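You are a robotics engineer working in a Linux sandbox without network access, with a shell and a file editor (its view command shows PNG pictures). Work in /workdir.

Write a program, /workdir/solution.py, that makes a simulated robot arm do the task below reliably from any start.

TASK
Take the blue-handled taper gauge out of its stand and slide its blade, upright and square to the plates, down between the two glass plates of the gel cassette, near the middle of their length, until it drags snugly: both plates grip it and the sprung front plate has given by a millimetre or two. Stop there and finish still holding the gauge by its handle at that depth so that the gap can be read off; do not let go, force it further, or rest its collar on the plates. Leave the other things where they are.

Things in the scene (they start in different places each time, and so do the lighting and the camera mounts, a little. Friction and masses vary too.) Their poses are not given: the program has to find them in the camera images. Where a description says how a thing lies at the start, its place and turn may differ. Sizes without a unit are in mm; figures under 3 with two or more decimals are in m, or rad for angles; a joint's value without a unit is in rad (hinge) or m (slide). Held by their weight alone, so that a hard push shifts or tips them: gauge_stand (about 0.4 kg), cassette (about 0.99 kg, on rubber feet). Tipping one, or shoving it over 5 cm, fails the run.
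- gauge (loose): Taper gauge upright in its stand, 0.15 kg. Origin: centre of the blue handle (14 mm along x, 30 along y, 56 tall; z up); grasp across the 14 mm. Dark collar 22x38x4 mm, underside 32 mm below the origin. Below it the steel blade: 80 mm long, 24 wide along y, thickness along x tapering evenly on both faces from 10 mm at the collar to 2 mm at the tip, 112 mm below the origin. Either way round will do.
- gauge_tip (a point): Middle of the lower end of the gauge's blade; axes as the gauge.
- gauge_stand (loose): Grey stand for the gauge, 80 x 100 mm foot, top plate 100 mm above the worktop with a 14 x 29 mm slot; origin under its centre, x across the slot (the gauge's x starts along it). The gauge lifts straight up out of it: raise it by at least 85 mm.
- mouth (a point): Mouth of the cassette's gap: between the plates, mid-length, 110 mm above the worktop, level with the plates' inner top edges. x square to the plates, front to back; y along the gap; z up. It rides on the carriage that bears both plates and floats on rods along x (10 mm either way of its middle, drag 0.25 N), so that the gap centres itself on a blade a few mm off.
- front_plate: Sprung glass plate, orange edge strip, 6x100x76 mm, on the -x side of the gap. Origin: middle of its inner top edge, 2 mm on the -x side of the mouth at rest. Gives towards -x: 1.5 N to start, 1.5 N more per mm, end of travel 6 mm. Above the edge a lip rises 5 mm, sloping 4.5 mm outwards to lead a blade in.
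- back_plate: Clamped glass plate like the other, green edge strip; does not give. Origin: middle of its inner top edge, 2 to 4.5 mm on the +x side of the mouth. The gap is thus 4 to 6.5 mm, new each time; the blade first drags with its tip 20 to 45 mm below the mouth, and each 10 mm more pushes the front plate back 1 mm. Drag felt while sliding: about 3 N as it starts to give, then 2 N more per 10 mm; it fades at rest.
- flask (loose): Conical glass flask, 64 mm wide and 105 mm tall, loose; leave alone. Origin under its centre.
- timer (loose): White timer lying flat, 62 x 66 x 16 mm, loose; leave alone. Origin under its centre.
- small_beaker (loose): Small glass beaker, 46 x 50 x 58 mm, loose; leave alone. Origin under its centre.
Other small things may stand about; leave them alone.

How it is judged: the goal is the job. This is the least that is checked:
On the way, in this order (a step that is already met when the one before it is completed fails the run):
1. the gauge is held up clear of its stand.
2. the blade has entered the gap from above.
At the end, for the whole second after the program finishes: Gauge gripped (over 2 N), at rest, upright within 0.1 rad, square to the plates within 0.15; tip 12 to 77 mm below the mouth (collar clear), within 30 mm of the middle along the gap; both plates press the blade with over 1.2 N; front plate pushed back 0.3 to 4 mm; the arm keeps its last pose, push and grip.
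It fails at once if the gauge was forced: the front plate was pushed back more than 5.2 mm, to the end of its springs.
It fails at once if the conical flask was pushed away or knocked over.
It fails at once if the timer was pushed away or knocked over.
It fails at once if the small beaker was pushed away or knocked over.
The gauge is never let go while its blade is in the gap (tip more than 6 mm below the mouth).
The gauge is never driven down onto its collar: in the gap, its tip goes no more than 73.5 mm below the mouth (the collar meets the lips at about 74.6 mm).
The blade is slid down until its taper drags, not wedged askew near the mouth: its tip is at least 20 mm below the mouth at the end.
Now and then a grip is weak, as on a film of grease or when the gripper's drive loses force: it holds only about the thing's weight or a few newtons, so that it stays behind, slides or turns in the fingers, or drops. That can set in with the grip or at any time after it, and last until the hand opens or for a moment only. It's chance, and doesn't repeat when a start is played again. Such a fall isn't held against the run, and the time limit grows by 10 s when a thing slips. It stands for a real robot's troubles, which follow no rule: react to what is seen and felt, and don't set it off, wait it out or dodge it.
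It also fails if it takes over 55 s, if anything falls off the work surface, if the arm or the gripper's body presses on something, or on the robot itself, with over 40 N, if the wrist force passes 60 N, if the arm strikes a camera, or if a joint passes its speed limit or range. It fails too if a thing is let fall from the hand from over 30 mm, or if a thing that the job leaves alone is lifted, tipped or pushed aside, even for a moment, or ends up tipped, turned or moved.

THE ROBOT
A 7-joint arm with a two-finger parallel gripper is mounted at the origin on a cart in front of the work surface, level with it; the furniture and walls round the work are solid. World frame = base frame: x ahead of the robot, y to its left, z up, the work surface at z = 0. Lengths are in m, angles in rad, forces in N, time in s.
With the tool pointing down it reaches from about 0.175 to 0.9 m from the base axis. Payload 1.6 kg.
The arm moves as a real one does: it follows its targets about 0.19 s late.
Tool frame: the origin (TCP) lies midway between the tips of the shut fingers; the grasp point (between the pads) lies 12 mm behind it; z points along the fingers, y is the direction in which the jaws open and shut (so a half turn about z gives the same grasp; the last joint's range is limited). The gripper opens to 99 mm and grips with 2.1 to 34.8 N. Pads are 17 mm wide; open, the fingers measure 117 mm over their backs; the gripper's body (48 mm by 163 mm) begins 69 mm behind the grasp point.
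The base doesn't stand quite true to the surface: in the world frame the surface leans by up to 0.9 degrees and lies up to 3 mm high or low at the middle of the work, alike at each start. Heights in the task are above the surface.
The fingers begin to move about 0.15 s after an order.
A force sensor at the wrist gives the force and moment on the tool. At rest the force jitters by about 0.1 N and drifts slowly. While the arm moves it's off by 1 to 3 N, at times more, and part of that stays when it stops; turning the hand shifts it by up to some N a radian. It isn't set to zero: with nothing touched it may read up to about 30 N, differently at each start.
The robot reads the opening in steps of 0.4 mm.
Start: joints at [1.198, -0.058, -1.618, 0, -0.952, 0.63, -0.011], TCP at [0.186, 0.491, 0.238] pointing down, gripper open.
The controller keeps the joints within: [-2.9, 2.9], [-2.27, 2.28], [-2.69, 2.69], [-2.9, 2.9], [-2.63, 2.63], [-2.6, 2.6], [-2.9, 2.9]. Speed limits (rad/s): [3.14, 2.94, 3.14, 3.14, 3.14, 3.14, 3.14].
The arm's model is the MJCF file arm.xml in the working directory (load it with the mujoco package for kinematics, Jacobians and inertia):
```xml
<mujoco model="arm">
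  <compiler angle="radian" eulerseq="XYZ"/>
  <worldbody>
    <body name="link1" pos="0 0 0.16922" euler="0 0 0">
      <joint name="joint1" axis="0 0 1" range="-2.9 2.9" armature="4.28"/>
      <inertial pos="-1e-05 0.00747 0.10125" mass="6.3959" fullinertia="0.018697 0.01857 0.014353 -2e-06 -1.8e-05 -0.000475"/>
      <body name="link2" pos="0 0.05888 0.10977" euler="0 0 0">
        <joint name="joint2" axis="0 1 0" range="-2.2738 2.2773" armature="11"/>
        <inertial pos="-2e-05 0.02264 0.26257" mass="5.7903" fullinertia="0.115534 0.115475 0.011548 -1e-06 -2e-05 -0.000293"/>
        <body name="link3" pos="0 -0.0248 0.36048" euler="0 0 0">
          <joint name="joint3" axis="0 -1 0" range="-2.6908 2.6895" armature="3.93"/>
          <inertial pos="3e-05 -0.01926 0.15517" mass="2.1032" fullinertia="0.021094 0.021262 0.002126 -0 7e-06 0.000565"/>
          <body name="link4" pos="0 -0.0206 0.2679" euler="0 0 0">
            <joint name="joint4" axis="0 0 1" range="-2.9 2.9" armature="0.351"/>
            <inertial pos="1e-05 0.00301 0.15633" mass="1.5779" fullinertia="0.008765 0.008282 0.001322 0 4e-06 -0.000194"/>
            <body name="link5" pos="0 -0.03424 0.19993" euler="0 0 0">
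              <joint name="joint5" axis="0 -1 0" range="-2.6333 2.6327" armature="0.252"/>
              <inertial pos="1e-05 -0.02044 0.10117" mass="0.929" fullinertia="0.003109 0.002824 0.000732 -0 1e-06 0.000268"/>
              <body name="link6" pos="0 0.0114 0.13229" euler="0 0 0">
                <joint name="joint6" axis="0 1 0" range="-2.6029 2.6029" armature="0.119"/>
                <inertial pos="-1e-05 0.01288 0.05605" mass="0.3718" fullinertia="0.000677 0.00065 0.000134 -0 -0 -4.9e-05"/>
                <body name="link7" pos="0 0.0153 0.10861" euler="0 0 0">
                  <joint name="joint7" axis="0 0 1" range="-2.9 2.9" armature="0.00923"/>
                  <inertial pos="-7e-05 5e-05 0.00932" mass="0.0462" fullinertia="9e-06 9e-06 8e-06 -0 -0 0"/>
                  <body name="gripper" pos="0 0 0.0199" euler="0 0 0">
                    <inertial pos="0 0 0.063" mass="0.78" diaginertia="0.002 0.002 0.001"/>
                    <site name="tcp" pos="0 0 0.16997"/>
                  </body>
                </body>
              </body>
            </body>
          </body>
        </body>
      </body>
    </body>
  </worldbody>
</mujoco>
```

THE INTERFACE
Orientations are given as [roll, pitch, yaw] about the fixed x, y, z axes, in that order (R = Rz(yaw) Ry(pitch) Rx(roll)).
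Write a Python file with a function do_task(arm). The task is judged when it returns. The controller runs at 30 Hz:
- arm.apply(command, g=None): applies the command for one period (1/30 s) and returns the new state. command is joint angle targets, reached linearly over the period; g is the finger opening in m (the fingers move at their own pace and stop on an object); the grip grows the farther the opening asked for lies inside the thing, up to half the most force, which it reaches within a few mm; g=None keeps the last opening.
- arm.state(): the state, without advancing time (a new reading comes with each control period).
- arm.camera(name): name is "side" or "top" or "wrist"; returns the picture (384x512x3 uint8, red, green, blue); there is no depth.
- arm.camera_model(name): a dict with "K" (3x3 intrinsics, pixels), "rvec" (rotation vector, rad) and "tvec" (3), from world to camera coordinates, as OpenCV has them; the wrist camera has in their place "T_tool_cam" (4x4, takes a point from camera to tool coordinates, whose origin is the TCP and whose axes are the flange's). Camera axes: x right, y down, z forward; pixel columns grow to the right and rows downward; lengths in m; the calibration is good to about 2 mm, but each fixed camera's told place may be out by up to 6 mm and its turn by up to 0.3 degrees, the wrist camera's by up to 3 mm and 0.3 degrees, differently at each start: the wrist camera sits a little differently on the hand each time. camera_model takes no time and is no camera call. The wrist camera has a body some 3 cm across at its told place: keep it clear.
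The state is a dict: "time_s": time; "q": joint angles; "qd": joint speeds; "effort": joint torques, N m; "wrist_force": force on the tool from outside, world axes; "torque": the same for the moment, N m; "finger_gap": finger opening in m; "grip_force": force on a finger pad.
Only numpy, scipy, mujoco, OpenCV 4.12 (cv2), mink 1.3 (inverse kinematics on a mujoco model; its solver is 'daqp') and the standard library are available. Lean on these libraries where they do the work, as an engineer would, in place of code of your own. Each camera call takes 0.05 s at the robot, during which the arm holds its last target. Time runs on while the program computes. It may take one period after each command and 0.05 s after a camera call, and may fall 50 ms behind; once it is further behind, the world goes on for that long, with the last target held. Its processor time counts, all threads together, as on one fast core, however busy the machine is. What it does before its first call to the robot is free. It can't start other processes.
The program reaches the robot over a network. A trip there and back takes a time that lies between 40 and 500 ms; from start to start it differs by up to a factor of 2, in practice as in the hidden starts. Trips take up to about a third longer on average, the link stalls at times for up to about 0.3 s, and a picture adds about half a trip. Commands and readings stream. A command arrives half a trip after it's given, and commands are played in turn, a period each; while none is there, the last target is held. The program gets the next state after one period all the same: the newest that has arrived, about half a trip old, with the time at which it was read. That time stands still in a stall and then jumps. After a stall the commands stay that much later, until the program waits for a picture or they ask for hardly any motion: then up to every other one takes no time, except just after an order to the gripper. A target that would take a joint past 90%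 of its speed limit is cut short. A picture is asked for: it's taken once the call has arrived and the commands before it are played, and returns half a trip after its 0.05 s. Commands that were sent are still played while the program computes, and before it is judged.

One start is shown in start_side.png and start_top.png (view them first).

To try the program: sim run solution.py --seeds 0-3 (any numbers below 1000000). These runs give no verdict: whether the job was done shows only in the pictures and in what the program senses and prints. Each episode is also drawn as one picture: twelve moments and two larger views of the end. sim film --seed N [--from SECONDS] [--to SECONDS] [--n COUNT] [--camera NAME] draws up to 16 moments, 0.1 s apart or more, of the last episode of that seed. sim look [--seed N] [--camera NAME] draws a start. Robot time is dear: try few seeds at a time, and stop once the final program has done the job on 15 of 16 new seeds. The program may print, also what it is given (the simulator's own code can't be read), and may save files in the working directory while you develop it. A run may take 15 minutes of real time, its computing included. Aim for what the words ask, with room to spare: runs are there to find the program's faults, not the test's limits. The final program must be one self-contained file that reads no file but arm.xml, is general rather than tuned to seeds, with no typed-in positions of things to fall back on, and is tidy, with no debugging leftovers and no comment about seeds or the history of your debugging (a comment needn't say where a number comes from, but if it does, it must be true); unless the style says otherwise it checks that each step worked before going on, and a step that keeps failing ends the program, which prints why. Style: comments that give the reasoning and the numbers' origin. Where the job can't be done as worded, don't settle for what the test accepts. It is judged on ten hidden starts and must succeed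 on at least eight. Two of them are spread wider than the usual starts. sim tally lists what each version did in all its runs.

View /workdir/start_side.png

View /workdir/start_top.png

```bash
cd /workdir; ls -la; sim --help; sim run --help; sim look --help; sim film --help; nproc; python -V
```

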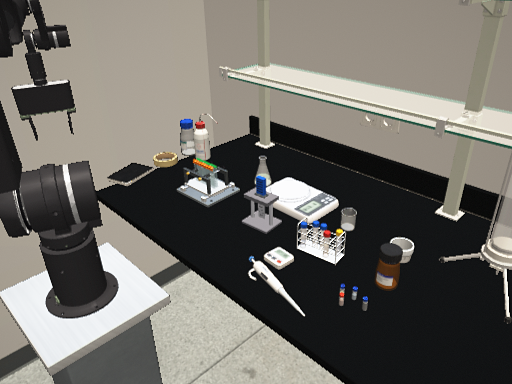

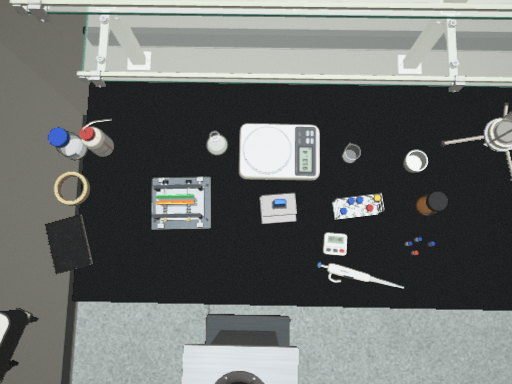

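```text
total 564
drwxr-xr-x  3 agent agent   4096 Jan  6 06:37 .
drwxr-xr-x 23 root  root    4096 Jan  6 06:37 ..
-rw-r--r--  1 agent agent   2408 Jan  1  1970 arm.xml
drwxr-xr-x  2 agent agent   4096 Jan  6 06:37 pics
-rw-r--r--  1 agent agent 268658 Jan  1  1970 start_side.png
-rw-r--r--  1 agent agent 287856 Jan  1  1970 start_top.png
usage: sim [-h] {run,look,film,tally} ...

positional arguments:
  {run,look,film,tally}

options:
  -h, --help            show this help message and exit
usage: sim run [-h] [--seeds SEEDS] [--film] program

positional arguments:
  program

options:
  -h, --help     show this help message and exit
  --seeds SEEDS
  --film
usage: sim look [-h] [--seed SEED] [--camera CAMERA]

options:
  -h, --help       show this help message and exit
  --seed SEED
  --camera CAMERA
usage: sim film [-h] [--seed SEED] [--from START] [--to STOP] [--n N]
                [--camera CAMERA]

options:
  -h, --help       show this help message and exit
  --seed SEED
  --from START
  --to STOP
  --n N
  --camera CAMERA
4
Python 3.13.15
```

```bash
cd /workdir; for s in 0 1 2 3 4 5 6 7; do sim look --seed $s --camera top; done; sim look --seed 0 --camera wrist; sim look --seed 0; ls -la pics
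```

```text
picture: /workdir/pics/look_1.png
picture: /workdir/pics/look_2.png
picture: /workdir/pics/look_3.png
picture: /workdir/pics/look_4.png
picture: /workdir/pics/look_5.png
picture: /workdir/pics/look_6.png
picture: /workdir/pics/look_7.png
picture: /workdir/pics/look_8.png
picture: /workdir/pics/look_9.png
picture: /workdir/pics/look_10.png
total 2828
drwxr-xr-x 2 agent agent   4096 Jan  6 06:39 .
drwxr-xr-x 3 agent agent   4096 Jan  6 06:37 ..
-rw-r--r-- 1 agent agent 288410 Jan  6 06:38 look_1.png
-rw-r--r-- 1 agent agent 264375 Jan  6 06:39 look_10.png
-rw-r--r-- 1 agent agent 290429 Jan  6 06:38 look_2.png
-rw-r--r-- 1 agent agent 294340 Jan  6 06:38 look_3.png
-rw-r--r-- 1 agent agent 288993 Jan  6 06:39 look_4.png
-rw-r--r-- 1 agent agent 294417 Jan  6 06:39 look_5.png
-rw-r--r-- 1 agent agent 292621 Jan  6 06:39 look_6.png
-rw-r--r-- 1 agent agent 282451 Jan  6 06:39 look_7.png
-rw-r--r-- 1 agent agent 290815 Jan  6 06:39 look_8.png
-rw-r--r-- 1 agent agent 288005 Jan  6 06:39 look_9.png
```

```bash
cd /workdir; python -c "
import cv2,numpy as np
im=[cv2.imread(f'pics/look_{i}.png') for i in range(1,10)]
print([i.shape for i in im])
cv2.imwrite('m.png',np.vstack([np.hstack(im[i*3:i*3+3]) for i in range(3)]))"
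```

View /workdir/m.png

```text
[(384, 512, 3), (384, 512, 3), (384, 512, 3), (384, 512, 3), (384, 512, 3), (384, 512, 3), (384, 512, 3), (384, 512, 3), (384, 512, 3)]
```

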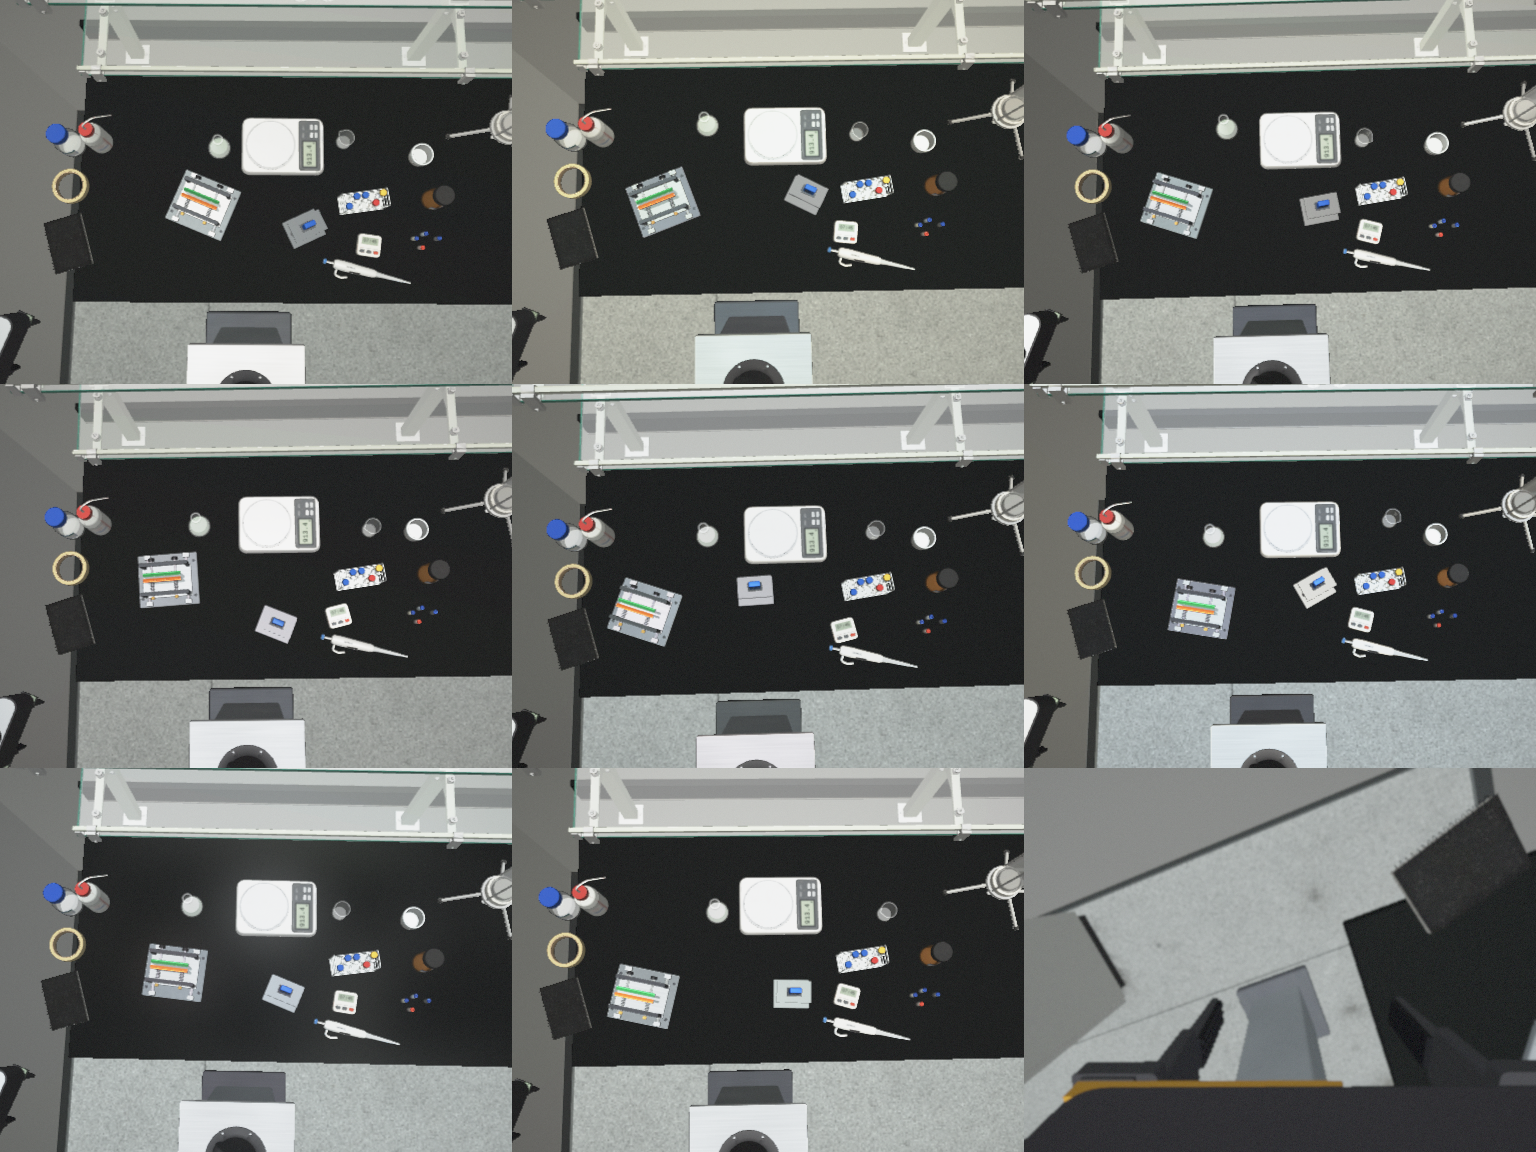

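```bash
cd /workdir; mkdir -p d; cat > p0.py <<'E'
import numpy as np, pickle, time
def do_task(arm):
    np.set_printoptions(precision=4,suppress=True)
    s=arm.state(); print(s)
    out={}
    for c in ['top','side','wrist']:
        m=arm.camera_model(c); print(c,m)
        out[c]=(m,arm.camera(c)); print(arm.state()['time_s'])
    pickle.dump(out,open('d/p0.pkl','wb'))
    for i in range(10):
        s=arm.apply(s['q']); print(s['time_s'],s['wrist_force'])
E
sim run p0.py --seeds 0
python -c "
import mujoco,numpy as np
m=mujoco.MjModel.from_xml_path('arm.xml');d=mujoco.MjData(m);d.qpos[:]=[1.198, -0.058, -1.618, 0, -0.952, 0.63, -0.011];mujoco.mj_forward(m,d);print(d.site_xpos,d.site_xmat.reshape(3,3),d.xpos)"
```

```text
seed 0: ran (2.97 s)
  peaks (forces smoothed over 0.04 s; joint_speed as a share of its limit): {'wrist_N': 0.02, 'joint_speed': 0.0}
  printed:
    {'time_s': 0.0, 'q': array([ 1.1977, -0.0576, -1.6177,  0.0001, -0.9519,  0.6298, -0.0113]), 'qd': array([-0.0012, -0.0005, -0.0014,  0.0004,  0.0012,  0.0016,  0.    ]), 'effort': array([ -0.1117, -20.8627,  22.33  ,  -0.5901,   1.4557,   0.0174,
             0.0252]), 'wrist_force': array([  3.8398,   7.4341, -12.4555]), 'torque': array([ 0.3241, -0.0347,  0.0778]), 'grip_force': 0.0, 'finger_gap': 0.09906}
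    top {'K': array([[496.211 ,   0.    , 254.1993],
           [  0.    , 496.211 , 186.3058],
           [  0.    ,   0.    ,   1.    ]]), 'rvec': array([ 2.1382, -2.1343,  0.1553]), 'tvec': array([-0.0216,  0.5822,  1.3301])}
    0.2667
    side {'K': array([[430.1397,   0.    , 257.4026],
           [  0.    , 430.1397, 186.2195],
           [  0.    ,   0.    ,   1.    ]]), 'rvec': array([ 1.9111, -0.8146,  0.455 ]), 'tvec': array([-0.4236,  0.2688,  1.0496])}
    0.6667
    wrist {'K': array([[272.2519,   0.    , 259.857 ],
           [  0.    , 272.2519, 189.155 ],
           [  0.    ,   0.    ,   1.    ]]), 'T_tool_cam': array([[-0.0009,  0.9619,  0.2736, -0.0731],
           [-1.    , -0.0005, -0.0015,  0.0123],
           [-0.0013, -0.2736,  0.9619, -0.1503],
           [ 0.    ,  0.    ,  0.    ,  1.    ]])}
    1.0917
    1.1083 [  3.9582   7.4382 -12.5275]
    1.1417 [  3.8691   7.4402 -12.557 ]
    1.2 [  3.9214   7.5787 -12.6204]
    1.2167 [  3.7888   7.5026 -12.4812]
    1.2417 [  3.7462   7.532  -12.4524]
    1.275 [  3.9212   7.3398 -12.4   ]
    1.3083 [  3.8413   7.5531 -12.2441]
    1.3583 [  3.7567   7.3318 -12.5591]
    1.3917 [  3.4774   7.3295 -12.4378]
    1.4333 [  3.8251   7.229  -12.3078]
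seed 0 drawn, picture: /workdir/pics/film_1_0.png
1 run
[[0.18556733 0.490804   0.23850892]] [[-3.53954810e-01 -9.35262514e-01 -1.48364156e-04]
 [-9.35262437e-01  3.53954841e-01 -3.79366796e-04]
 [ 4.07321755e-04  4.48072003e-06 -9.99999917e-01]] [[ 0.          0.          0.        ]
 [ 0.          0.          0.16922   ]
 [-0.05483568  0.02144534  0.27899   ]
 [-0.03934994 -0.00704816  0.63886384]
 [ 0.07740425  0.23493296  0.64175612]
 [ 0.18210687  0.40864849  0.64391459]
 [ 0.1998607   0.48534465  0.53698889]
 [ 0.1855955   0.49087603  0.4283789 ]
 [ 0.18559255  0.49086848  0.4084789 ]]
```

```bash
cd /workdir; python -c "
import cv2,numpy as np,pickle
o=pickle.load(open('d/p0.pkl','rb'))
t=o['top'][1][:,:,::-1]; s=o['side'][1][:,:,::-1]
a=cv2.resize(t[150:290,150:450],None,fx=5,fy=5,interpolation=cv2.INTER_NEAREST)
b=cv2.resize(s[130:290,130:430],None,fx=5,fy=5,interpolation=cv2.INTER_NEAREST)
cv2.imwrite('m.png',np.vstack([a,b]))
for c in ['top','side']:
  m=o[c][0];R=cv2.Rodrigues(m['rvec'])[0];print(-R.T@m['tvec'])
for i in range(1,9):
  im=cv2.imread(f'pics/look_{i}.png');h=cv2.cvtColor(im,cv2.COLOR_BGR2HSV)
  k=cv2.inRange(h,(95,100,70),(130,255,255));n,l,st,c=cv2.connectedComponentsWithStats(k)
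  print(i,[(c[j].round().tolist(),int(st[j,4]),np.median(h[l==j],0).tolist()) for j in range(1,n) if st[j,4]>25])
"
```

View /workdir/m.png

```text
[ 0.36994221 -0.03418499  1.40373261]
[-0.25831776 -0.88793955  0.70587779]
1 [([56.0, 134.0], 349, [111.0, 171.0, 191.0]), ([356.0, 196.0], 34, [110.0, 167.0, 199.5]), ([365.0, 194.0], 36, [110.0, 167.0, 198.5]), ([349.0, 206.0], 34, [110.0, 167.0, 198.5]), ([309.0, 224.0], 76, [110.0, 174.0, 197.5])]
2 [([44.0, 129.0], 357, [111.0, 171.0, 204.0]), ([347.0, 184.0], 32, [109.0, 166.0, 212.0]), ([356.0, 182.0], 34, [109.0, 167.0, 217.0]), ([298.0, 188.0], 80, [109.0, 163.5, 220.5]), ([340.0, 194.0], 34, [109.0, 166.0, 216.0])]
3 [([53.0, 135.0], 335, [112.0, 174.0, 206.0]), ([350.0, 185.0], 33, [110.0, 168.0, 211.0]), ([358.0, 184.0], 34, [110.0, 169.0, 213.0]), ([343.0, 196.0], 31, [110.0, 169.0, 216.0]), ([298.0, 203.0], 72, [110.0, 170.0, 211.0])]
4 [([55.0, 133.0], 339, [112.0, 173.0, 200.0]), ([352.0, 188.0], 31, [110.0, 168.0, 213.0]), ([361.0, 186.0], 32, [110.0, 168.0, 212.5]), ([345.0, 198.0], 33, [110.0, 168.0, 213.0]), ([278.0, 238.0], 67, [109.0, 144.0, 217.0])]
5 [([45.0, 145.0], 360, [112.0, 175.0, 196.0]), ([357.0, 196.0], 36, [110.0, 170.0, 207.0]), ([348.0, 197.0], 34, [110.0, 170.0, 209.5]), ([242.0, 200.0], 81, [108.0, 154.0, 232.0]), ([341.0, 208.0], 34, [110.0, 173.0, 205.0])]
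6 [([54.0, 137.0], 334, [112.0, 177.0, 208.0]), ([349.0, 192.0], 34, [110.0, 172.0, 217.5]), ([357.0, 190.0], 33, [110.0, 173.0, 217.0]), ([294.0, 197.0], 70, [107.5, 150.0, 241.0]), ([342.0, 202.0], 32, [110.0, 172.5, 218.0])]
7 [([54.0, 125.0], 341, [112.0, 174.0, 203.0]), ([347.0, 190.0], 33, [110.0, 161.0, 211.0]), ([356.0, 188.0], 32, [110.0, 162.0, 211.5]), ([340.0, 199.0], 31, [110.0, 161.0, 210.0]), ([286.0, 221.0], 68, [109.0, 152.5, 231.0])]
8 [([38.0, 129.0], 373, [112.0, 174.0, 202.0]), ([343.0, 186.0], 34, [110.0, 169.0, 210.0]), ([352.0, 185.0], 33, [110.0, 170.0, 215.0]), ([336.0, 196.0], 34, [110.0, 170.0, 214.0]), ([283.0, 222.0], 70, [108.0, 157.5, 241.0])]
```

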